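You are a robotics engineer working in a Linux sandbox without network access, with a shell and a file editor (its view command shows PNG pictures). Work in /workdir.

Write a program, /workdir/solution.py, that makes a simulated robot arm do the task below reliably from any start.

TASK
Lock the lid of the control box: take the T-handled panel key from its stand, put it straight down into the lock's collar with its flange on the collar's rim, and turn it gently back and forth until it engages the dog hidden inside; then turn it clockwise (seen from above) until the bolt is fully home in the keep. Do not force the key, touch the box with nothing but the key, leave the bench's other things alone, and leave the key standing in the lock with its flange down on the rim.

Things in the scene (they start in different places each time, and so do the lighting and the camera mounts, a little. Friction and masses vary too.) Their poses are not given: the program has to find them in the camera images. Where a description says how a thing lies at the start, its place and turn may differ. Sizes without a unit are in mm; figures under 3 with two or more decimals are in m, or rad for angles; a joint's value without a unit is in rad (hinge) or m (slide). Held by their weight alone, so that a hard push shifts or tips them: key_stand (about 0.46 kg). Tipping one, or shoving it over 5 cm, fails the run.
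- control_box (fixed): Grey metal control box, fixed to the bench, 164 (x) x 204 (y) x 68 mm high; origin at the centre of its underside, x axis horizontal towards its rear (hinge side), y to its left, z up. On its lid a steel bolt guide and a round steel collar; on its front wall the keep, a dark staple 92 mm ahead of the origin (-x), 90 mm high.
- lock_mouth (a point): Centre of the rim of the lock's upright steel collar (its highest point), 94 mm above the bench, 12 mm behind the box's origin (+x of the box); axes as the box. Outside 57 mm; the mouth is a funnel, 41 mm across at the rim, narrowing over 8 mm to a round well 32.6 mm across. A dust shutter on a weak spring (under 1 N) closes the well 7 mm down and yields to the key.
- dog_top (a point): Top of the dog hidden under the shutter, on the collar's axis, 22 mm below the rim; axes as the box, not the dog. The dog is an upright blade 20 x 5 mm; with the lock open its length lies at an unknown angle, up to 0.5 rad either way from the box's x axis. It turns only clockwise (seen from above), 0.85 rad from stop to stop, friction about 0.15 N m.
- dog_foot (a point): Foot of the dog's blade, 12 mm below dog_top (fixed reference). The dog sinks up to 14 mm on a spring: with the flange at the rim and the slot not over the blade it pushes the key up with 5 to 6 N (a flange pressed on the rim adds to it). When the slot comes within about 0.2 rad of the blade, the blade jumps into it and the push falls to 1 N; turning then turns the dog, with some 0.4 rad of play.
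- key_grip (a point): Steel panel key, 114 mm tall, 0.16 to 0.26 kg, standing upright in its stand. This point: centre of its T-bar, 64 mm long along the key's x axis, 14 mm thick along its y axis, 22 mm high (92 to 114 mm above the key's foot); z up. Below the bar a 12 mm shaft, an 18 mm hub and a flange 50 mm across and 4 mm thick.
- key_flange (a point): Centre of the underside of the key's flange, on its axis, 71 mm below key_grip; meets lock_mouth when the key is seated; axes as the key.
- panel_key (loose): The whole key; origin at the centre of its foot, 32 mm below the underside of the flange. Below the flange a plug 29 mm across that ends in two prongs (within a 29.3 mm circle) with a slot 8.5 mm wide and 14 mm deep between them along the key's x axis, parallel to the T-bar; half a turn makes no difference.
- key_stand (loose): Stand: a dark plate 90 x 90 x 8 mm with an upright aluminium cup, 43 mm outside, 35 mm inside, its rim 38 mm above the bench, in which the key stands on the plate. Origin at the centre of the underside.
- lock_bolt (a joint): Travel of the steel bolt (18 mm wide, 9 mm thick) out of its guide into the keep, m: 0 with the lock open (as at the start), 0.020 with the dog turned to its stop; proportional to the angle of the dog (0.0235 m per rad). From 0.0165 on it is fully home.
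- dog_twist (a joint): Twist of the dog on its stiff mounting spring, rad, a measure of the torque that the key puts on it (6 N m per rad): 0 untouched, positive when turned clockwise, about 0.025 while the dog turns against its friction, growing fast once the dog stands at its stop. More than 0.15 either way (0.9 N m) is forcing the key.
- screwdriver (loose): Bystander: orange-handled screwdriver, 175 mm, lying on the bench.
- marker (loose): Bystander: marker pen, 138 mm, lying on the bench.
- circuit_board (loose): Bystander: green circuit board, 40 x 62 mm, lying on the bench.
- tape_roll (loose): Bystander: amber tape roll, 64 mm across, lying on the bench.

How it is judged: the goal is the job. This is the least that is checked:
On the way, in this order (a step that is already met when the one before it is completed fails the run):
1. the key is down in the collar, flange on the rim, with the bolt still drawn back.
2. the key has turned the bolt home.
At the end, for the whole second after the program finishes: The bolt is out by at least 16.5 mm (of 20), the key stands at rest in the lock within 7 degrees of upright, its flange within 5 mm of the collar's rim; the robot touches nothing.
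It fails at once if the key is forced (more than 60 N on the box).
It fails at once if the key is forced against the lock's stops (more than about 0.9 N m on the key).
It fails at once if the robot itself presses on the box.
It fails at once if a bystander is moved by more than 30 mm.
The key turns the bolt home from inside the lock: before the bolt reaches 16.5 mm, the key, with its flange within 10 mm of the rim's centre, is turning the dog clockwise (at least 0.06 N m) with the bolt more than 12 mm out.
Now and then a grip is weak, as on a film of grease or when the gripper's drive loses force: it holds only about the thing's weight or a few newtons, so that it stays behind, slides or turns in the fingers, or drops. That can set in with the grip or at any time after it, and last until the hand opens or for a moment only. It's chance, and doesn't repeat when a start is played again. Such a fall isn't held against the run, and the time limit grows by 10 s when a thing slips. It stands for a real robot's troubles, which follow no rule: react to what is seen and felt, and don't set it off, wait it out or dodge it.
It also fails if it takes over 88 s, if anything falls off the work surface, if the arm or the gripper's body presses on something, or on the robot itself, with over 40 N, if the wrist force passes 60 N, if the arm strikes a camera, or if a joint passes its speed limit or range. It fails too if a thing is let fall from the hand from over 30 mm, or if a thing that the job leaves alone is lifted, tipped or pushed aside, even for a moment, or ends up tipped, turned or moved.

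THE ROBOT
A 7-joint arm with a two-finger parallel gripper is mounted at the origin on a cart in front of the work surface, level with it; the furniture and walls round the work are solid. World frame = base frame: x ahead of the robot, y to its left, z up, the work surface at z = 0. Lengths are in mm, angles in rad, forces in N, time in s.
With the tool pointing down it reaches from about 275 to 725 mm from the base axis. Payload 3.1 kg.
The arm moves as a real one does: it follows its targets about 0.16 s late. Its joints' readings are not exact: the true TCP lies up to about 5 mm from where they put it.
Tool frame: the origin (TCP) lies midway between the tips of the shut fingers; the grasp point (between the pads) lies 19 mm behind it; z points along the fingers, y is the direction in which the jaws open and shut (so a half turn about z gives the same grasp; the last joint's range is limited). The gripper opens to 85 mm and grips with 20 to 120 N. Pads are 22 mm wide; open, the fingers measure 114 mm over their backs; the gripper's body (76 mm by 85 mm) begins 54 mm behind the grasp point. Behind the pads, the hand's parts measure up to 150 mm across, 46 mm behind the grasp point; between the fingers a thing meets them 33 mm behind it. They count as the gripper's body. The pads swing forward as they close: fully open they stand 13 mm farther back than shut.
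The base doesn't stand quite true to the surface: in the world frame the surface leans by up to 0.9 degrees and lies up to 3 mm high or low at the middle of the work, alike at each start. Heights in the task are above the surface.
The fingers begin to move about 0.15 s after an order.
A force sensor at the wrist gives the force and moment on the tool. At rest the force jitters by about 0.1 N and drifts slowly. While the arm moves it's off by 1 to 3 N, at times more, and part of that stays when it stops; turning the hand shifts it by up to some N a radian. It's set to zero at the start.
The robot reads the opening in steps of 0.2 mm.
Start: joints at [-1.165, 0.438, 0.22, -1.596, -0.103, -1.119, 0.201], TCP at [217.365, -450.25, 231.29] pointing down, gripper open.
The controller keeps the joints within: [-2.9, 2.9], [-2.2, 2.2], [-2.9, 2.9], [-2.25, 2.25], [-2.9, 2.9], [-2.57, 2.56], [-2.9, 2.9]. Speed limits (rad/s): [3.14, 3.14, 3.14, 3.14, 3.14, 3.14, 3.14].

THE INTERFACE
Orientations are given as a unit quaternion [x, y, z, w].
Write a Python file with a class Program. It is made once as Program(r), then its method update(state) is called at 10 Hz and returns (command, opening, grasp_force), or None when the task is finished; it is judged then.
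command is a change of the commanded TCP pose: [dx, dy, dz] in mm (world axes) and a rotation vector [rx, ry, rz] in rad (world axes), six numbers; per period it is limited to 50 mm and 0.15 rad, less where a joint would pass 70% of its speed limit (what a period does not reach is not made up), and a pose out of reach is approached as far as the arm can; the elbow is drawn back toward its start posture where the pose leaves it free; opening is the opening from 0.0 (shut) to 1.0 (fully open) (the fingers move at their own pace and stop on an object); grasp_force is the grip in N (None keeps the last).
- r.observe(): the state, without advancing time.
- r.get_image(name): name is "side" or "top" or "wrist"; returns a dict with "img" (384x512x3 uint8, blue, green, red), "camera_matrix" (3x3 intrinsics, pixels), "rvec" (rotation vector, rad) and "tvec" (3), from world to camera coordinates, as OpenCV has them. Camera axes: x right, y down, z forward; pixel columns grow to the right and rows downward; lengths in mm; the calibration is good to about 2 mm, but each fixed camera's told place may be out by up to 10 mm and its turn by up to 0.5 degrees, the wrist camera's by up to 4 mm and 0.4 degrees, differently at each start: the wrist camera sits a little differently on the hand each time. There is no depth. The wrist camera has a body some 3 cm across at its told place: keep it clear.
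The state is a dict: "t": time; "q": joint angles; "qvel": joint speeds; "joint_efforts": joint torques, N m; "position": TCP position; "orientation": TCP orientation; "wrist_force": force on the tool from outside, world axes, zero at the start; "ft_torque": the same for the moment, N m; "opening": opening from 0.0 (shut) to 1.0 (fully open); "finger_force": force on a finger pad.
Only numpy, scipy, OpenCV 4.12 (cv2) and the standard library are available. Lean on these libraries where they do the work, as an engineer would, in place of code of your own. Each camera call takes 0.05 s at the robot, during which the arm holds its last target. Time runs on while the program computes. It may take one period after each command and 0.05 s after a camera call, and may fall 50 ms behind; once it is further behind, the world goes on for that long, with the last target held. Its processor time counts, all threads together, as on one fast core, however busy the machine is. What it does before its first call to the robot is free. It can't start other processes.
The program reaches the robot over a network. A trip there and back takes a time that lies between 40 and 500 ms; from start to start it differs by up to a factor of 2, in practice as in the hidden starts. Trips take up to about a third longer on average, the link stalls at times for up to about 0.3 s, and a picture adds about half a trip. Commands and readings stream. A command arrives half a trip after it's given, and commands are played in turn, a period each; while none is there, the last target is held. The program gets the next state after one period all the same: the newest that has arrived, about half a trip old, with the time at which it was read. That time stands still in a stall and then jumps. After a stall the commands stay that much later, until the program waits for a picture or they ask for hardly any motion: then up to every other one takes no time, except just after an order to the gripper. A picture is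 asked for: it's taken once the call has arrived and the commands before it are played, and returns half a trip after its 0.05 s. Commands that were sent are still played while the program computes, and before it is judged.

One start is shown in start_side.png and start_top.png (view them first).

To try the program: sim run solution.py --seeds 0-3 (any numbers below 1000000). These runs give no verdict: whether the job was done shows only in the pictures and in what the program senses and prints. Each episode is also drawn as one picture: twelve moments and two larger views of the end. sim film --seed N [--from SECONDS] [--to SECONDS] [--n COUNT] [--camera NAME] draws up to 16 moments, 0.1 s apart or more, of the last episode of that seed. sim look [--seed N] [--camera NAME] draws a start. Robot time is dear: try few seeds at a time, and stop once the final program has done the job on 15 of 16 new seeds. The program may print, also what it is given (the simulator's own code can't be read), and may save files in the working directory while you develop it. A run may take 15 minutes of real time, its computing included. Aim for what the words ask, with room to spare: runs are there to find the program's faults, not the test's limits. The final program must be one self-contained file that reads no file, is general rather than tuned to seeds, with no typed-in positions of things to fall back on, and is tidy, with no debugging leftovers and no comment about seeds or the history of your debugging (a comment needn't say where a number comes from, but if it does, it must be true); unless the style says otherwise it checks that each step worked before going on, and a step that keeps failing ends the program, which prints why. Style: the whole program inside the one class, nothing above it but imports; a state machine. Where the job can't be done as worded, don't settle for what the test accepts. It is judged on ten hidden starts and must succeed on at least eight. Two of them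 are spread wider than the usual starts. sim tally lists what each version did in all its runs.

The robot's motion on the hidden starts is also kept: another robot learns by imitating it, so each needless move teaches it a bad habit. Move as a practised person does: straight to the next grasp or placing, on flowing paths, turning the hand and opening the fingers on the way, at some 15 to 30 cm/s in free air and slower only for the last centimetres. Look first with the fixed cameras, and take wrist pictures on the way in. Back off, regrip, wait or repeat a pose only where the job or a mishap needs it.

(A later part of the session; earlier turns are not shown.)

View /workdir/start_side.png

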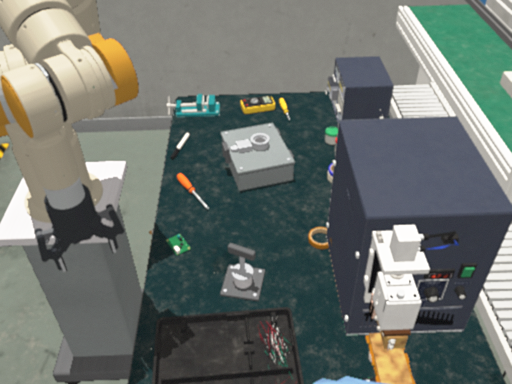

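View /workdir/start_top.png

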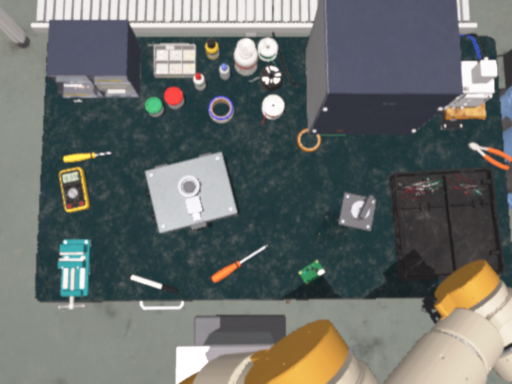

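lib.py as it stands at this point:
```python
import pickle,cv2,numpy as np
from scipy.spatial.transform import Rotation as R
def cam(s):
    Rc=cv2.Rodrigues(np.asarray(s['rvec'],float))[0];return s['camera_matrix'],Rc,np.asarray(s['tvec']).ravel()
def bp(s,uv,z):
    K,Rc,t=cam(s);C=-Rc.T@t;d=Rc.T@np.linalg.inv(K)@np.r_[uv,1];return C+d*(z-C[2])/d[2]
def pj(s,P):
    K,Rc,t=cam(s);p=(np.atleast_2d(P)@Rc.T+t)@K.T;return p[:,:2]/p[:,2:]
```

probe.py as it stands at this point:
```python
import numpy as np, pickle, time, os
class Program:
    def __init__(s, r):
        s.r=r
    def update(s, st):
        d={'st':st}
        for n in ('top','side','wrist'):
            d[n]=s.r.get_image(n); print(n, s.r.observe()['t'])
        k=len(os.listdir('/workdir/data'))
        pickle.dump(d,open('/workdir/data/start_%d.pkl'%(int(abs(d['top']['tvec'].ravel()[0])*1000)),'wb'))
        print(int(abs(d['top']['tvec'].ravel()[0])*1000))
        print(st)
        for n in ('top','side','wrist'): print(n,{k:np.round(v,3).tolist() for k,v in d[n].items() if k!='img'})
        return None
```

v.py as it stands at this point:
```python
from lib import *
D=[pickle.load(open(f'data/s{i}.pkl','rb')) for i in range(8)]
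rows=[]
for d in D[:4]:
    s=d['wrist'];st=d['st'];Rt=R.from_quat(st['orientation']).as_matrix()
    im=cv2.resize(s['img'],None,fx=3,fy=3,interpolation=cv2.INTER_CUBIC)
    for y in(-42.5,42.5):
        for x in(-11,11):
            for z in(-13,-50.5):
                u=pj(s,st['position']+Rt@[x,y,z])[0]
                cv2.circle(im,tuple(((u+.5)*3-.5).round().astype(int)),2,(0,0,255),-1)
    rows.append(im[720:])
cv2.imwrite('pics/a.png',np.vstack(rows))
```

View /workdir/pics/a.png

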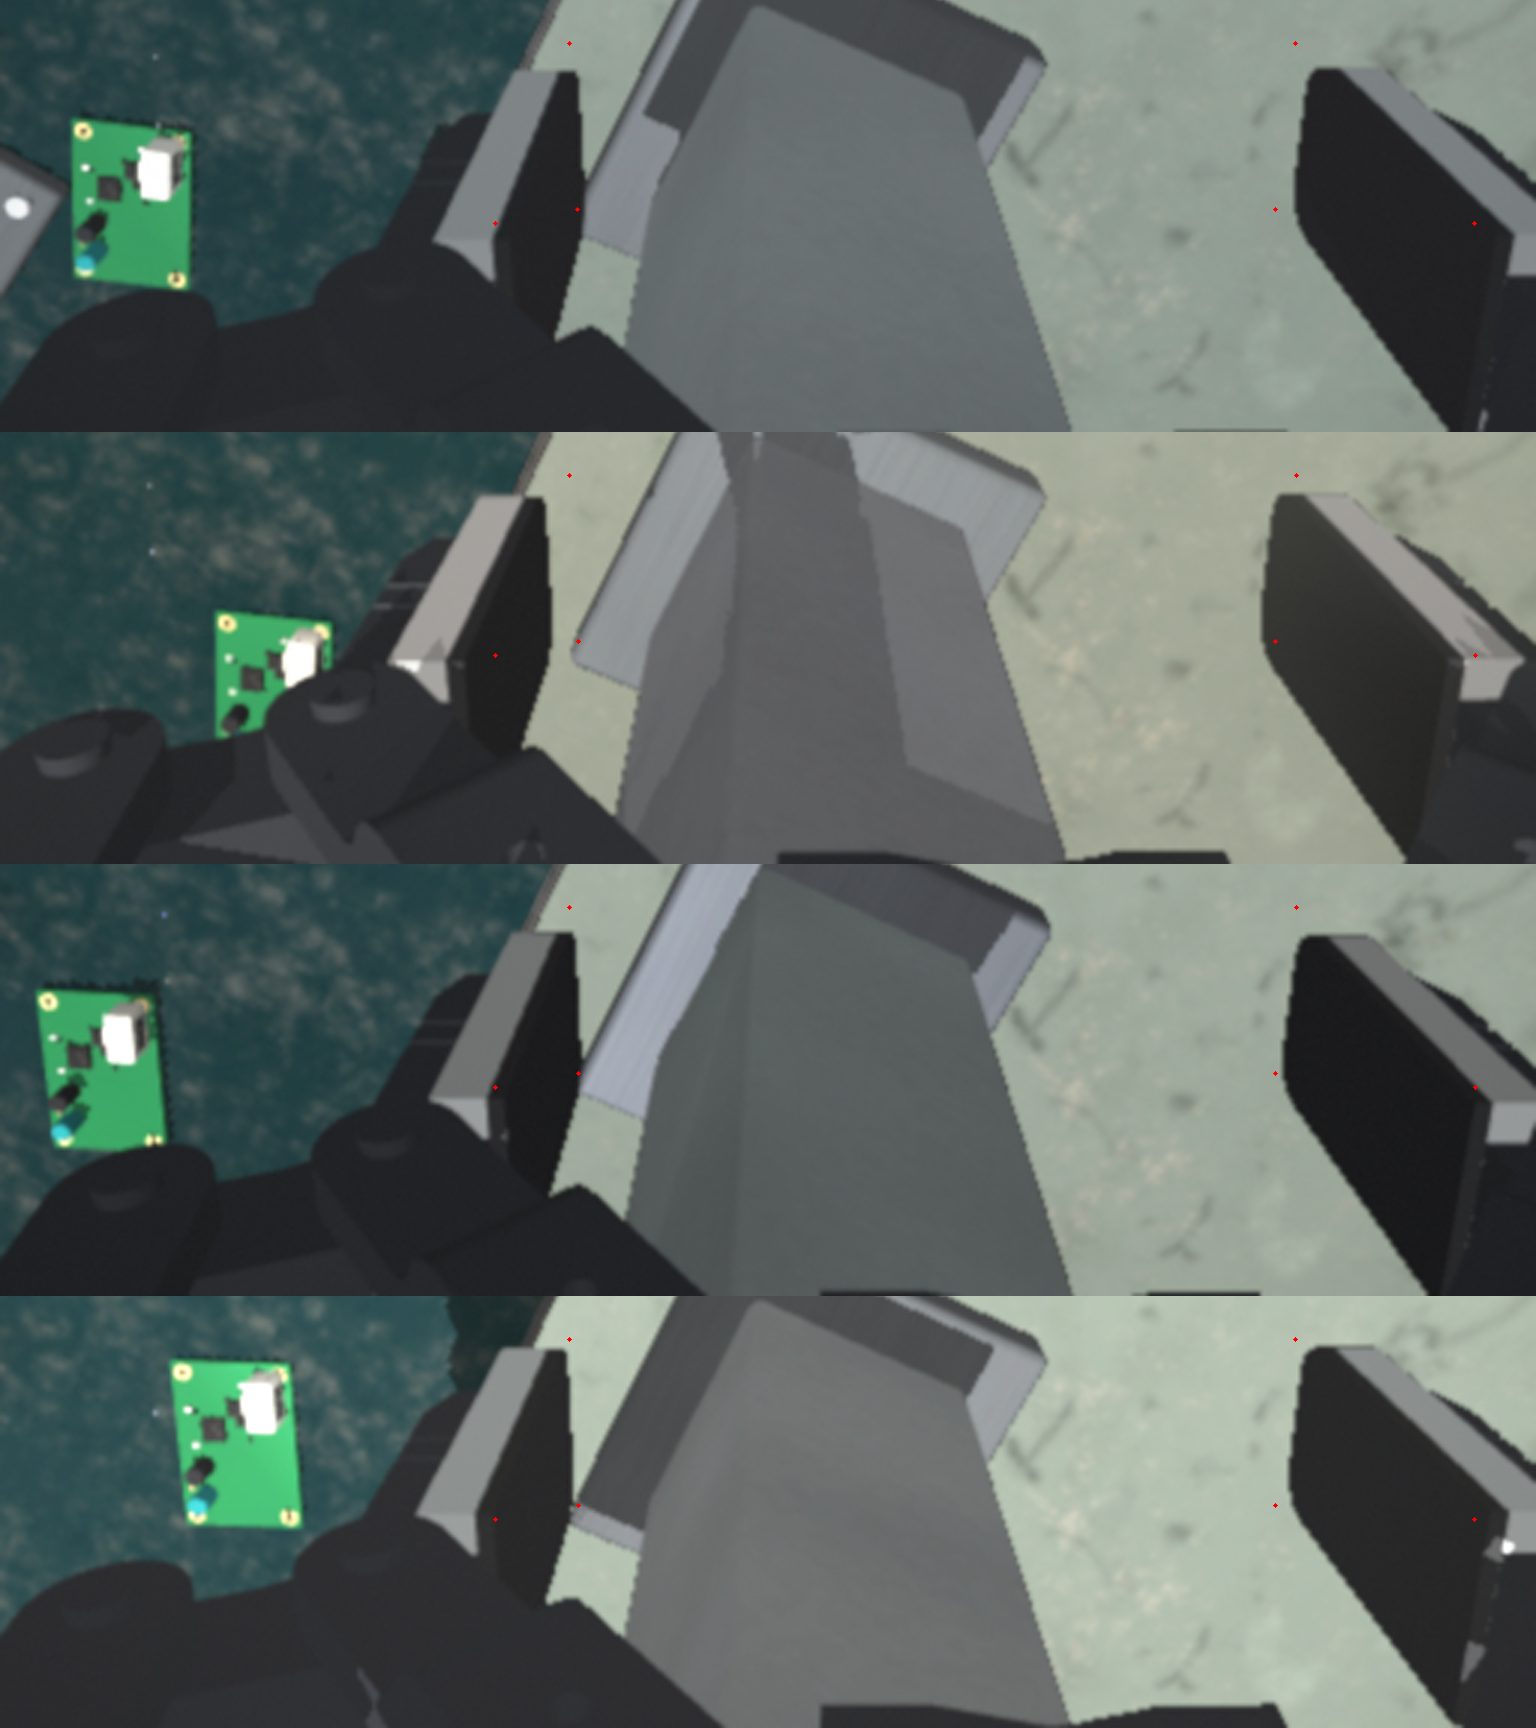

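```bash
cd /workdir; cat > p1.py <<'E'
from lib import *
import time
def ortho(s,z,x0=280,x1=780,y0=-520,y1=420,px=2.5):
    K,Rc,t=cam(s)
    H=K@np.c_[Rc[:,0],Rc[:,1],Rc[:,2]*z+t]@np.array([[px,0,x0],[0,px,y0],[0,0,1]])
    return cv2.warpPerspective(s['img'].min(2).astype(np.float32),H,(int((x1-x0)/px),int((y1-y0)/px)),flags=cv2.INTER_LINEAR|cv2.WARP_INVERSE_MAP),np.array([x0,y0]),px
def templ(half,paint,a,px=2.5):
    n=int(half/px);g=np.arange(-n,n+1)*px;X,Y=np.meshgrid(g,g)
    x=np.cos(a)*X+np.sin(a)*Y;y=-np.sin(a)*X+np.cos(a)*Y
    return cv2.GaussianBlur(paint(x,y).astype(np.float32),(0,0),0.8)
def stand(x,y):
    return np.select([np.hypot(abs(x)-35,abs(y)-35)<4.5,np.hypot(x,y)<24,np.maximum(abs(x),abs(y))<45],[230,165,120],45)
def box(x,y):
    return np.select([np.hypot(x,y)<18,(abs(x+12)<82)&(abs(y)<102)],[110,200],45)
def find(s,z,half,paint,angs):
    im,o,px=ortho(s,z);best=[]
    for a in angs:
        T=templ(half,paint,a);m=cv2.matchTemplate(im,T,cv2.TM_CCOEFF_NORMED)
        best.append(m)
    B=np.array(best);M=B.max(0);out=[]
    for k in range(2):
        _,v,_,l=cv2.minMaxLoc(M);out.append((round(v,2),(o+(np.array(l)+len(T)//2)*px),round(angs[B[:,l[1],l[0]].argmax()],2)));cv2.circle(M,l,20,-1,-1)
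    return out
if __name__=='__main__':
  D=[pickle.load(open(f'data/s{i}.pkl','rb')) for i in range(8)]
  for d in D:
    t=time.time()
    print(find(d['top'],8,58,stand,np.arange(0,np.pi/2,np.pi/20)),time.time()-t)
    t=time.time()
    print('   ',find(d['top'],68,130,box,np.arange(-np.pi,np.pi,np.pi/18)),time.time()-t)
E
python3 p1.py
```

```text
[(0.9, array([ 450. , -157.5]), np.float64(1.41)), (0.59, array([680. , 112.5]), np.float64(0.0))] 0.021744728088378906
    [(0.94, array([637.5,  42.5]), np.float64(-0.0)), (0.69, array([587.5,  40. ]), np.float64(-3.14))] 0.04695010185241699
[(0.87, array([ 477.5, -307.5]), np.float64(0.31)), (0.58, array([595. ,  77.5]), np.float64(0.47))] 0.015872955322265625
    [(0.96, array([532.5, 107.5]), np.float64(0.52)), (0.7, array([487.5,  85. ]), np.float64(-2.62))] 0.04562115669250488
[(0.9, array([ 510. , -137.5]), np.float64(0.16)), (0.64, array([482.5, 125. ]), np.float64(0.0))] 0.015961647033691406
    [(0.92, array([540., 180.]), np.float64(-0.0)), (0.66, array([490. , 177.5]), np.float64(-3.14))] 0.044815778732299805
[(0.86, array([ 657.5, -292.5]), np.float64(0.16)), (0.6, array([667.5,  10. ]), np.float64(0.0))] 0.01671433448791504
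    [(0.95, array([625., -55.]), np.float64(-0.0)), (0.69, array([575. , -57.5]), np.float64(-3.14))] 0.043692827224731445
[(0.85, array([ 677.5, -207.5]), np.float64(1.41)), (0.63, array([675., 165.]), np.float64(1.26))] 0.015735864639282227
    [(0.93, array([620. , 102.5]), np.float64(-0.35)), (0.69, array([570., 110.]), np.float64(2.97))] 0.04287147521972656
[(0.9, array([ 410., -100.]), np.float64(1.26)), (0.61, array([660. , 127.5]), np.float64(1.1))] 0.015773534774780273
    [(0.96, array([600.,  75.]), np.float64(-0.35)), (0.69, array([552.5,  92.5]), np.float64(2.79))] 0.043348073959350586
[(0.87, array([ 620. , -297.5]), np.float64(0.0)), (0.62, array([670. ,  92.5]), np.float64(1.41))] 0.01650714874267578
    [(0.96, array([615. ,  32.5]), np.float64(-0.17)), (0.68, array([565.,  40.]), np.float64(2.97))] 0.043572425842285156
[(0.87, array([ 580. , -267.5]), np.float64(0.16)), (0.62, array([690., 235.]), np.float64(1.41))] 0.016782760620117188
    [(0.95, array([635., 165.]), np.float64(-0.17)), (0.67, array([585. , 172.5]), np.float64(2.97))] 0.04439425468444824
```

```bash
cd /workdir; python3 - <<'E'
src=open('lib.py').read()+open('p1.py').read().replace('from lib import *','').split("if __name__")[0]
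src+='''
def ori(yaw,tilt): return R.from_euler('ZYX',[yaw,-tilt,np.pi])
class Program:
    def __init__(s,r): s.r=r;s.g=None;s.log=[];s.shots=[]
    def move(s,p,o,T,hold=0):
        p0,o0=s.p.copy(),s.o;rv=(o*o0.inv()).as_rotvec();n=int(T*10)
        for i in range(1,n+1+hold):
            u=min(1,i/n);u=u*u*(3-2*u);pn=p0+u*(p-p0);on=R.from_rotvec(u*rv)*o0
            c=np.r_[pn-s.p,(on*s.o.inv()).as_rotvec()];s.p,s.o=pn,on
            yield c,1.0,None
    def shot(s,n):
        s.shots.append((n,s.r.get_image(n),s.r.observe()));return s.shots[-1][1]
    def run(s):
        top=s.shot('top');s.shot('wrist')
        k=find(top,8,58,stand,np.arange(0,np.pi/2,np.pi/20))[0][1];b=find(top,68,130,box,np.arange(-np.pi,np.pi,np.pi/18))[0][1]
        s.p=s.st['position'].copy();s.o=R.from_quat(s.st['orientation'])
        o=ori(0,0.4 if k[0]>600 else 0);ax=o.apply([0,0,1]);g=np.r_[k,111]
        yield from s.move(g-ax*130,o,2.5);s.shot('wrist')
        yield from s.move(g-ax*130,o,.1,6);s.shot('wrist')
        yield from s.move(g-ax*50,o,.8,5);s.shot('wrist')
        yield from s.move(np.r_[b+[0,-70],210],o,2,5);s.shot('wrist')
        yield from s.move(np.r_[b,200],o,1,5);s.shot('wrist')
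        yield from s.move(np.r_[b,200],ori(-1.5,0.4 if k[0]>600 else 0),3,8);s.shot('wrist')
        pickle.dump((s.log,s.shots),open('/workdir/data/fly_%d.pkl'%k[0],'wb'));print(k)
    def update(s,st):
        s.st=st
        if s.g is None:s.g=s.run()
        c=next(s.g,None)
        if c: s.log.append((st,s.p.copy(),s.o.as_quat()))
        return c
'''
open('probe.py','w').write(src)
E
sim run probe.py --seeds 0,4 || sim run probe.py --seeds 3-4; ls data pics
```

```text
seed 0: ran (15.73 s, 0.07 s of it while the program computed)
  peaks (forces smoothed over 0.04 s; joint_speed as a share of its limit): {'wrist_N': 1.11, 'joint_speed': 0.22}
  printed:
    [ 450.  -157.5]
seed 4: ran (15.97 s, 0.07 s of it while the program computed)
  peaks (forces smoothed over 0.04 s; joint_speed as a share of its limit): {'wrist_N': 0.98, 'joint_speed': 0.24}
  printed:
    [ 677.5 -207.5]
seed 0 drawn, picture: /workdir/pics/film_10_0.png
seed 4 drawn, picture: /workdir/pics/film_10_4.png
2 run
data:
fly_450.pkl
fly_677.pkl
s0.pkl
s1.pkl
s2.pkl
s3.pkl
s4.pkl
s5.pkl
s6.pkl
s7.pkl

pics:
a.png
b.png
film_10_0.png
film_10_4.png
look_1.png
look_2.png
look_3.png
look_4.png
```

```bash
cd /workdir; cat > v.py <<'E'
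from lib import *
np.set_printoptions(precision=3,suppress=True,linewidth=200)
rows=[]
for f in('450','677'):
    log,sh=pickle.load(open(f'data/fly_{f}.pkl','rb'))
    im=[s[1]['img'] for s in sh[2:]]
    rows+= [np.hstack(im[:3]),np.hstack(im[3:])]
    for st,p,o in log[::3]:
        print('%.2f'%st['t'],np.round(p,1),np.round(st['position']-p,1),(R.from_quat(st['orientation'])*R.from_quat(o).inv()).as_rotvec(),np.round(st['wrist_force'],1),st['ft_torque'],np.round(st['q'][[0,2,4,6]],2))
cv2.imwrite('pics/a.png',np.vstack(rows))
E
python3 v.py; python3 -c "import matplotlib"
```

View /workdir/pics/a.png

View /workdir/pics/film_10_4.png

```text
0.00 [ 218.8 -447.4  227.6] [-1.1 -1.4 -0.1] [ 0.     0.    -0.005] [0. 0. 0.] [-0.003 -0.002 -0.005] [-1.16  0.22 -0.1   0.2 ]
0.78 [ 233.7 -428.8  228.4] [-15.8 -20.3  -0.7] [-0.     0.    -0.077] [-0.4  0.  -0.1] [0.001 0.006 0.004] [-1.16  0.22 -0.1   0.2 ]
1.07 [ 262.2 -393.1  230.1] [-36.6 -46.3   1.1] [-0.005 -0.001 -0.174] [-0.9  0.5  0.1] [-0.028  0.046 -0.006] [-1.15  0.23 -0.1   0.19]
1.39 [ 299.5 -346.3  232.3] [-47.  -60.4   1.3] [-0.006 -0.003 -0.227] [-1.3  0.8 -0.6] [-0.015  0.052  0.011] [-1.08  0.25 -0.1   0.15]
1.68 [ 340.8 -294.4  234.7] [-55.4 -71.    0.8] [-0.004 -0.004 -0.269] [-2.3 -0.6 -0.2] [-0.008  0.076  0.008] [-1.    0.27 -0.1   0.11]
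1.97 [ 381.4 -243.6  237. ] [-56.8 -72.6   0.9] [-0.003 -0.006 -0.276] [-1.6 -1.1 -0.4] [-0.005  0.104  0.025] [-0.89  0.31 -0.1   0.06]
2.29 [ 416.3 -199.8  239. ] [-46.5 -60.7   1.6] [-0.003 -0.009 -0.229] [-2.9  0.2  0.3] [-0.008  0.148  0.034] [-0.78  0.36 -0.11  0.02]
2.59 [ 440.8 -169.1  240.5] [-35.7 -44.    1.8] [-0.003 -0.01  -0.168] [-5.1 -1.1 -0.5] [-0.018  0.159  0.035] [-0.68  0.41 -0.13 -0.02]
2.88 [ 450.  -157.5  241. ] [-16.8 -22.2   3.5] [-0.002 -0.01  -0.081] [-4.4 -2.2 -0.2] [-0.022  0.166  0.036] [-0.61  0.43 -0.14 -0.05]
3.48 [ 450.  -157.5  241. ] [-0.4 -1.5  3.7] [-0.002 -0.008 -0.   ] [-5.  -1.8 -0. ] [-0.061  0.191  0.046] [-0.55  0.43 -0.15 -0.07]
3.77 [ 450.  -157.5  241. ] [-0.4 -2.8  4. ] [-0.005 -0.007  0.001] [-5.  -2.  -0.2] [-0.072  0.188  0.042] [-0.53  0.41 -0.15 -0.08]
4.33 [ 450.  -157.5  228.5] [-0.3 -1.5 16.3] [-0.002 -0.008 -0.   ] [-5.2 -1.8 -0.2] [-0.06   0.187  0.038] [-0.5   0.37 -0.13 -0.09]
4.62 [ 450.  -157.5  186.3] [ 1.2 -2.1 54.8] [-0.002 -0.01  -0.002] [-4.6 -2.5  0.8] [-0.069  0.14   0.039] [-0.49  0.36 -0.13 -0.09]
4.93 [ 450.  -157.5  161. ] [ 0.1 -0.2 40.3] [ 0.002 -0.008 -0.001] [-4.2 -0.8  0.2] [-0.053  0.164  0.04 ] [-0.47  0.33 -0.14 -0.08]
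5.23 [ 450.  -157.5  161. ] [-0.6 -0.6  8. ] [ 0.001 -0.006 -0.001] [-4.7 -2.4 -0.5] [-0.05   0.179  0.029] [-0.44  0.3  -0.16 -0.07]
5.53 [ 451.4 -156.6  161.4] [-2.4 -2.7  3.6] [-0.003 -0.006 -0.   ] [-4.9 -2.1  0. ] [-0.065  0.176  0.025] [-0.43  0.28 -0.16 -0.08]
6.10 [ 469.5 -144.   166.1] [-19.3 -14.8  -1.3] [-0.002 -0.008 -0.   ] [-5.  -1.3 -0.2] [-0.057  0.204  0.039] [-0.42  0.27 -0.15 -0.08]
6.38 [ 502.8 -120.9  174.8] [-41.4 -30.6  -7.1] [-0.001 -0.009 -0.003] [-4.7 -2.  -0.6] [-0.059  0.189  0.034] [-0.39  0.26 -0.15 -0.06]
6.70 [543.8 -92.5 185.5] [-52.6 -37.5 -10.1] [-0.001 -0.008 -0.001] [-3.9 -2.   0.4] [-0.071  0.196  0.044] [-0.35  0.28 -0.16 -0.01]
6.98 [584.7 -64.1 196.2] [-58.  -41.1 -11.8] [-0.    -0.007 -0.001] [-4.9 -1.7  0.2] [-0.053  0.204  0.055] [-0.3   0.31 -0.18  0.06]
7.29 [618.  -41.  204.9] [-48.8 -34.3  -9.8] [-0.    -0.006 -0.   ] [-5.7 -2.  -0.7] [-0.061  0.182  0.043] [-0.26  0.36 -0.22  0.13]
7.60 [636.1 -28.4 209.6] [-29.4 -20.5  -5.3] [ 0.    -0.005  0.   ] [-4.8 -1.5 -0.7] [-0.056  0.163  0.045] [-0.22  0.4  -0.26  0.19]
7.89 [637.5 -27.5 210. ] [-7.3 -4.8  0. ] [ 0.    -0.005  0.   ] [-4.3 -1.2  0.1] [-0.033  0.145  0.031] [-0.19  0.44 -0.29  0.22]
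8.17 [637.5 -27.5 210. ] [-0.9 -1.5  3.2] [-0.001 -0.007 -0.001] [-5.1 -1.8 -0. ] [-0.056  0.167  0.041] [-0.19  0.44 -0.3   0.23]
8.76 [637.5 -12.4 207.8] [ -0.1 -17.    6.1] [-0.003 -0.008 -0.001] [-4.9 -1.6 -0.1] [-0.061  0.189  0.052] [-0.18  0.44 -0.3   0.23]
9.06 [637.5  17.9 203.5] [ -0.5 -40.4  10. ] [-0.003 -0.007 -0.001] [-5.8 -2.7 -0. ] [-0.097  0.179  0.039] [-0.17  0.44 -0.3   0.24]
9.36 [637.5  40.5 200.3] [ -0.2 -35.1   9.1] [-0.002 -0.008  0.   ] [-4.7 -1.2 -0.3] [-0.05   0.174  0.035] [-0.13  0.43 -0.3   0.28]
9.66 [637.5  42.5 200. ] [-0.6 -9.1  5. ] [-0.    -0.007  0.   ] [-4.5 -2.5  0.2] [-0.045  0.192  0.046] [-0.08  0.43 -0.3   0.32]
9.96 [637.5  42.5 200. ] [-1.  -1.7  3.4] [-0.001 -0.006 -0.001] [-4.9 -2.1  0.1] [-0.066  0.174  0.041] [-0.07  0.43 -0.3   0.34]
10.51 [637.5  42.5 200. ] [-0.8 -1.9  3.4] [-0.003 -0.007  0.041] [-4.8 -1.9  0.1] [-0.047  0.183  0.036] [-0.07  0.43 -0.3   0.34]
10.81 [637.5  42.5 200. ] [-0.4 -1.8  3.7] [-0.003 -0.007  0.132] [-5.2 -2.1  0. ] [-0.051  0.183  0.042] [-0.06  0.42 -0.29  0.36]
11.12 [637.5  42.5 200. ] [-0.  -1.4  3.7] [-0.003 -0.008  0.208] [-5.3 -2.  -0.5] [-0.053  0.172  0.035] [-0.05  0.4  -0.28  0.44]
11.42 [637.5  42.5 200. ] [ 0.5 -1.1  3.7] [-0.004 -0.009  0.265] [-4.2 -1.9 -1. ] [-0.038  0.141  0.033] [-0.03  0.37 -0.26  0.58]
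11.71 [637.5  42.5 200. ] [ 1.4 -0.8  3.6] [-0.005 -0.01   0.3  ] [-3.4 -0.7  0.2] [0.007 0.123 0.021] [-0.01  0.34 -0.25  0.75]
12.02 [637.5  42.5 200. ] [ 1.7 -0.6  3.6] [-0.006 -0.01   0.3  ] [-2.4 -0.8 -0.9] [-0.015  0.096  0.017] [ 0.01  0.31 -0.22  0.96]
12.32 [637.5  42.5 200. ] [ 1.7 -0.5  3.5] [-0.007 -0.008  0.281] [-1.1  0.5 -0.5] [0.021 0.06  0.   ] [ 0.02  0.28 -0.21  1.17]
12.62 [637.5  42.5 200. ] [ 1.7 -0.5  3.5] [-0.007 -0.007  0.238] [-0.6  0.3  0.4] [ 0.017  0.033 -0.003] [ 0.04  0.25 -0.19  1.37]
12.92 [637.5  42.5 200. ] [ 1.7 -0.4  3.4] [-0.007 -0.005  0.17 ] [ 0.4 -0.7 -0.5] [-0.001  0.007  0.   ] [ 0.04  0.24 -0.18  1.54]
13.22 [637.5  42.5 200. ] [ 1.7 -0.4  3.4] [-0.006 -0.005  0.078] [ 0.9 -0.6  0.1] [-0.004 -0.04   0.002] [ 0.05  0.23 -0.18  1.67]
13.52 [637.5  42.5 200. ] [0.5 1.3 3.1] [-0.005 -0.001  0.01 ] [0.8 0.1 0. ] [-0.023 -0.034 -0.001] [ 0.05  0.24 -0.18  1.75]
13.82 [637.5  42.5 200. ] [-0.5 -0.3  1.5] [-0.007  0.004  0.   ] [ 1.5 -0.9 -0.3] [-0.011 -0.039  0.004] [ 0.03  0.26 -0.19  1.76]
0.00 [ 219.7 -447.7  227.5] [-1.9 -1.1 -0. ] [ 0.001  0.002 -0.005] [0. 0. 0.] [ 0.013 -0.01   0.014] [-1.16  0.22 -0.1   0.2 ]
0.82 [ 245.8 -432.3  227.7] [-28.  -16.9  -0. ] [ 0.015  0.025 -0.076] [0.2 0.4 0.1] [0.011 0.01  0.007] [-1.16  0.22 -0.1   0.2 ]
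1.12 [ 296.  -402.7  228.1] [-64.4 -39.8   2.9] [ 0.028  0.054 -0.173] [ 0.1 -0.  -0. ] [-0.009  0.024  0.003] [-1.14  0.23 -0.1   0.19]
1.43 [ 361.8 -363.9  228.6] [-85.8 -52.3   3.3] [ 0.041  0.072 -0.232] [ 1.5 -0.9 -0.6] [0.008 0.059 0.014] [-1.08  0.25 -0.08  0.16]
1.72 [ 434.6 -320.9  229.2] [-107.2  -65.1    3. ] [ 0.054  0.09  -0.29 ] [-0.4 -1.6 -0.4] [0.034 0.11  0.001] [-1.    0.28 -0.08  0.13]
1.98 [ 506.  -278.8  229.8] [-116.8  -70.4    3.1] [ 0.061  0.097 -0.316] [ 1.4 -0.3  1. ] [0.033 0.131 0.012] [-0.91  0.32 -0.07  0.09]
2.32 [ 567.5 -242.5  230.3] [-98.2 -57.1   5.8] [ 0.052  0.076 -0.265] [-0.   0.6  0.6] [0.042 0.172 0.013] [-0.8   0.38 -0.09  0.03]
2.62 [ 610.6 -217.1  230.6] [-72.3 -43.2   3.4] [ 0.038  0.057 -0.194] [ 1.3 -1.   0.8] [0.018 0.249 0.005] [-0.72  0.42 -0.12 -0.03]
2.92 [ 626.9 -207.5  230.7] [-36.8 -22.8   3.1] [ 0.019  0.025 -0.099] [2.2 0.4 0.5] [0.009 0.274 0.016] [-0.66  0.45 -0.15 -0.08]
3.51 [ 626.9 -207.5  230.7] [-0.3 -1.3  3.9] [-0.002 -0.007  0.   ] [ 2.  -0.7  0.3] [-0.028  0.292  0.028] [-0.61  0.45 -0.17 -0.14]
3.83 [ 626.9 -207.5  230.7] [ 0.  -1.9  4.1] [-0.003 -0.009 -0.   ] [ 2.2 -0.4  0.2] [-0.009  0.313  0.024] [-0.6   0.44 -0.16 -0.14]
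4.56 [ 631.7 -207.5  219.2] [-5.  -1.6 15.4] [-0.002 -0.008 -0.001] [ 1.9 -0.8 -0.2] [-0.027  0.298  0.018] [-0.58  0.41 -0.14 -0.16]
4.84 [ 648.2 -207.5  180.4] [-21.3  -1.3  49.5] [-0.001 -0.004 -0.001] [ 1.5 -0.6  1.5] [-0.034  0.346  0.009] [-0.57  0.4  -0.14 -0.16]
5.16 [ 658.  -207.5  157.1] [-15.5  -0.8  37.3] [ 0.001 -0.005 -0.001] [ 2.  -0.3 -0.4] [-0.016  0.294  0.005] [-0.54  0.37 -0.16 -0.15]
5.44 [ 658.  -207.5  157.1] [-3.  -0.7  7.2] [ 0.    -0.005 -0.001] [ 1.3 -0.6 -0.7] [-0.004  0.317  0.022] [-0.51  0.35 -0.18 -0.13]
5.76 [ 657.8 -205.8  157.4] [ 0.2 -4.3  4.5] [-0.005 -0.009 -0.   ] [ 1.9 -0.7  0.1] [-0.016  0.303  0.007] [-0.5   0.33 -0.18 -0.14]
6.30 [ 654.1 -182.5  162.6] [  3.7 -26.2  -1.6] [-0.002 -0.008 -0.002] [ 1.7 -1.2  0.1] [-0.039  0.309  0.002] [-0.49  0.32 -0.16 -0.15]
6.56 [ 647.3 -139.9  172. ] [  8.8 -58.3 -11.5] [ 0.    -0.005 -0.002] [ 2.1 -1.  -0.3] [-0.063  0.325  0.006] [-0.47  0.31 -0.16 -0.13]
6.90 [639.  -87.5 183.5] [ 11.1 -70.3 -11.4] [-0.002 -0.008 -0.   ] [ 2.8 -0.5  0.1] [-0.036  0.3    0.011] [-0.37  0.26 -0.15 -0.07]
7.19 [630.7 -35.1 195.1] [ 11.9 -74.1 -12.1] [-0.001 -0.008 -0.001] [ 2.  -1.7 -0.3] [-0.034  0.317  0.016] [-0.25  0.21 -0.14  0.02]
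7.47 [624.    7.5 204.5] [ 10.6 -66.9 -10.8] [ 0.003 -0.008 -0.003] [ 2.1 -0.2  0.2] [-0.021  0.297  0.015] [-0.12  0.15 -0.15  0.12]
7.80 [620.3  30.8 209.6] [  7.8 -36.2  -3.2] [ 0.005 -0.015 -0.001] [ 2.9 -0.9 -0.4] [-0.018  0.284  0.029] [ 0.03  0.1  -0.17  0.24]
8.08 [620.   32.5 210. ] [ 2.3 -8.5  2.6] [ 0.003 -0.012  0.   ] [ 1.7 -1.1 -0.4] [-0.003  0.302  0.03 ] [ 0.11  0.07 -0.19  0.31]
8.40 [620.   32.5 210. ] [-0.5 -1.8  3.6] [-0.001 -0.008 -0.002] [ 1.7 -0.5 -0. ] [-0.002  0.301  0.016] [ 0.14  0.06 -0.2   0.33]
8.97 [620.   47.6 207.8] [ -1.1 -16.9   5.7] [-0.002 -0.007 -0.002] [ 2.2 -1.   0. ] [-0.029  0.293  0.012] [ 0.14  0.06 -0.2   0.33]
9.28 [620.   77.9 203.5] [ -0.5 -38.2  11.6] [-0.001 -0.01  -0.003] [ 2.5 -1.9  0.7] [-0.053  0.289  0.018] [ 0.16  0.05 -0.2   0.36]
9.58 [620.  100.5 200.3] [ -0.9 -32.6   8.2] [-0.002 -0.006 -0.001] [ 2.2 -1.2  0.9] [-0.035  0.295  0.01 ] [ 0.23  0.02 -0.22  0.43]
9.88 [620.  102.5 200. ] [-0.6 -8.5  4.7] [-0.002 -0.007  0.   ] [ 1.2 -1.   0.4] [-0.002  0.3    0.008] [ 0.3   0.01 -0.24  0.49]
10.17 [620.  102.5 200. ] [-0.4 -2.   3.8] [-0.002 -0.008 -0.002] [ 1.7 -0.9  0.1] [-0.018  0.299  0.01 ] [ 0.32 -0.   -0.25  0.51]
10.72 [620.  102.5 200. ] [-0.4 -1.5  3.9] [-0.002 -0.008  0.041] [ 1.6 -0.9 -0.1] [-0.003  0.305  0.021] [ 0.32 -0.   -0.25  0.51]
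11.03 [620.  102.5 200. ] [ 0.8 -1.   4.2] [-0.    -0.011  0.129] [ 1.6 -0.7  0.3] [-0.014  0.322  0.007] [ 0.33 -0.02 -0.25  0.54]
11.33 [620.  102.5 200. ] [ 1.  -0.2  4.1] [-0.001 -0.011  0.211] [ 1.2 -1.2 -0.3] [-0.005  0.305  0.007] [ 0.39 -0.07 -0.27  0.66]
11.61 [620.  102.5 200. ] [ 0.8 -0.   3.8] [-0.002 -0.01   0.285] [ 1.  -0.8 -0.1] [ 0.046  0.325 -0.003] [ 0.46 -0.13 -0.28  0.82]
11.89 [620.  102.5 200. ] [0.7 0.5 3.3] [-0.003 -0.008  0.331] [-0.  -1.   0.9] [0.123 0.294 0.008] [ 0.53 -0.18 -0.29  1.02]
12.23 [620.  102.5 200. ] [0.7 1.  2.7] [-0.004 -0.006  0.309] [ 0.3  0.1 -0.5] [0.234 0.283 0.019] [ 0.58 -0.22 -0.29  1.28]
12.51 [620.  102.5 200. ] [ 0.9 -1.1  3.3] [-0.007 -0.006  0.306] [ 0.5 -1.   0.3] [ 0.244  0.225 -0.004] [ 0.58 -0.22 -0.29  1.47]
12.82 [620.  102.5 200. ] [0.3 3.3 2.9] [-0.008 -0.004  0.257] [ 0.   0.7 -0. ] [ 0.325  0.176 -0.004] [ 0.57 -0.19 -0.3   1.67]
13.12 [620.  102.5 200. ] [0.3 3.2 2.4] [-0.009 -0.003  0.187] [-0.1  0.9 -0.5] [ 0.379  0.125 -0.001] [ 0.54 -0.15 -0.3   1.83]
13.43 [620.  102.5 200. ] [0.3 3.1 2. ] [-0.009 -0.002  0.088] [-0.1  2.1 -0.1] [ 0.403  0.083 -0.008] [ 0.51 -0.1  -0.32  1.95]
13.72 [620.  102.5 200. ] [-0.1  0.2  3.1] [-0.008 -0.     0.014] [-0.5  1.5  0. ] [ 0.401  0.042 -0.008] [ 0.48 -0.06 -0.34  2.01]
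14.03 [620.  102.5 200. ] [ 0.6 -0.8  1.6] [-0.008  0.001 -0.   ] [-0.5  1.6  0.2] [ 0.411  0.032 -0.007] [ 0.46 -0.02 -0.36  2.04]
Traceback (most recent call last):
  File "<string>", line 1, in <module>
    import matplotlib
ModuleNotFoundError: No module named 'matplotlib'
```

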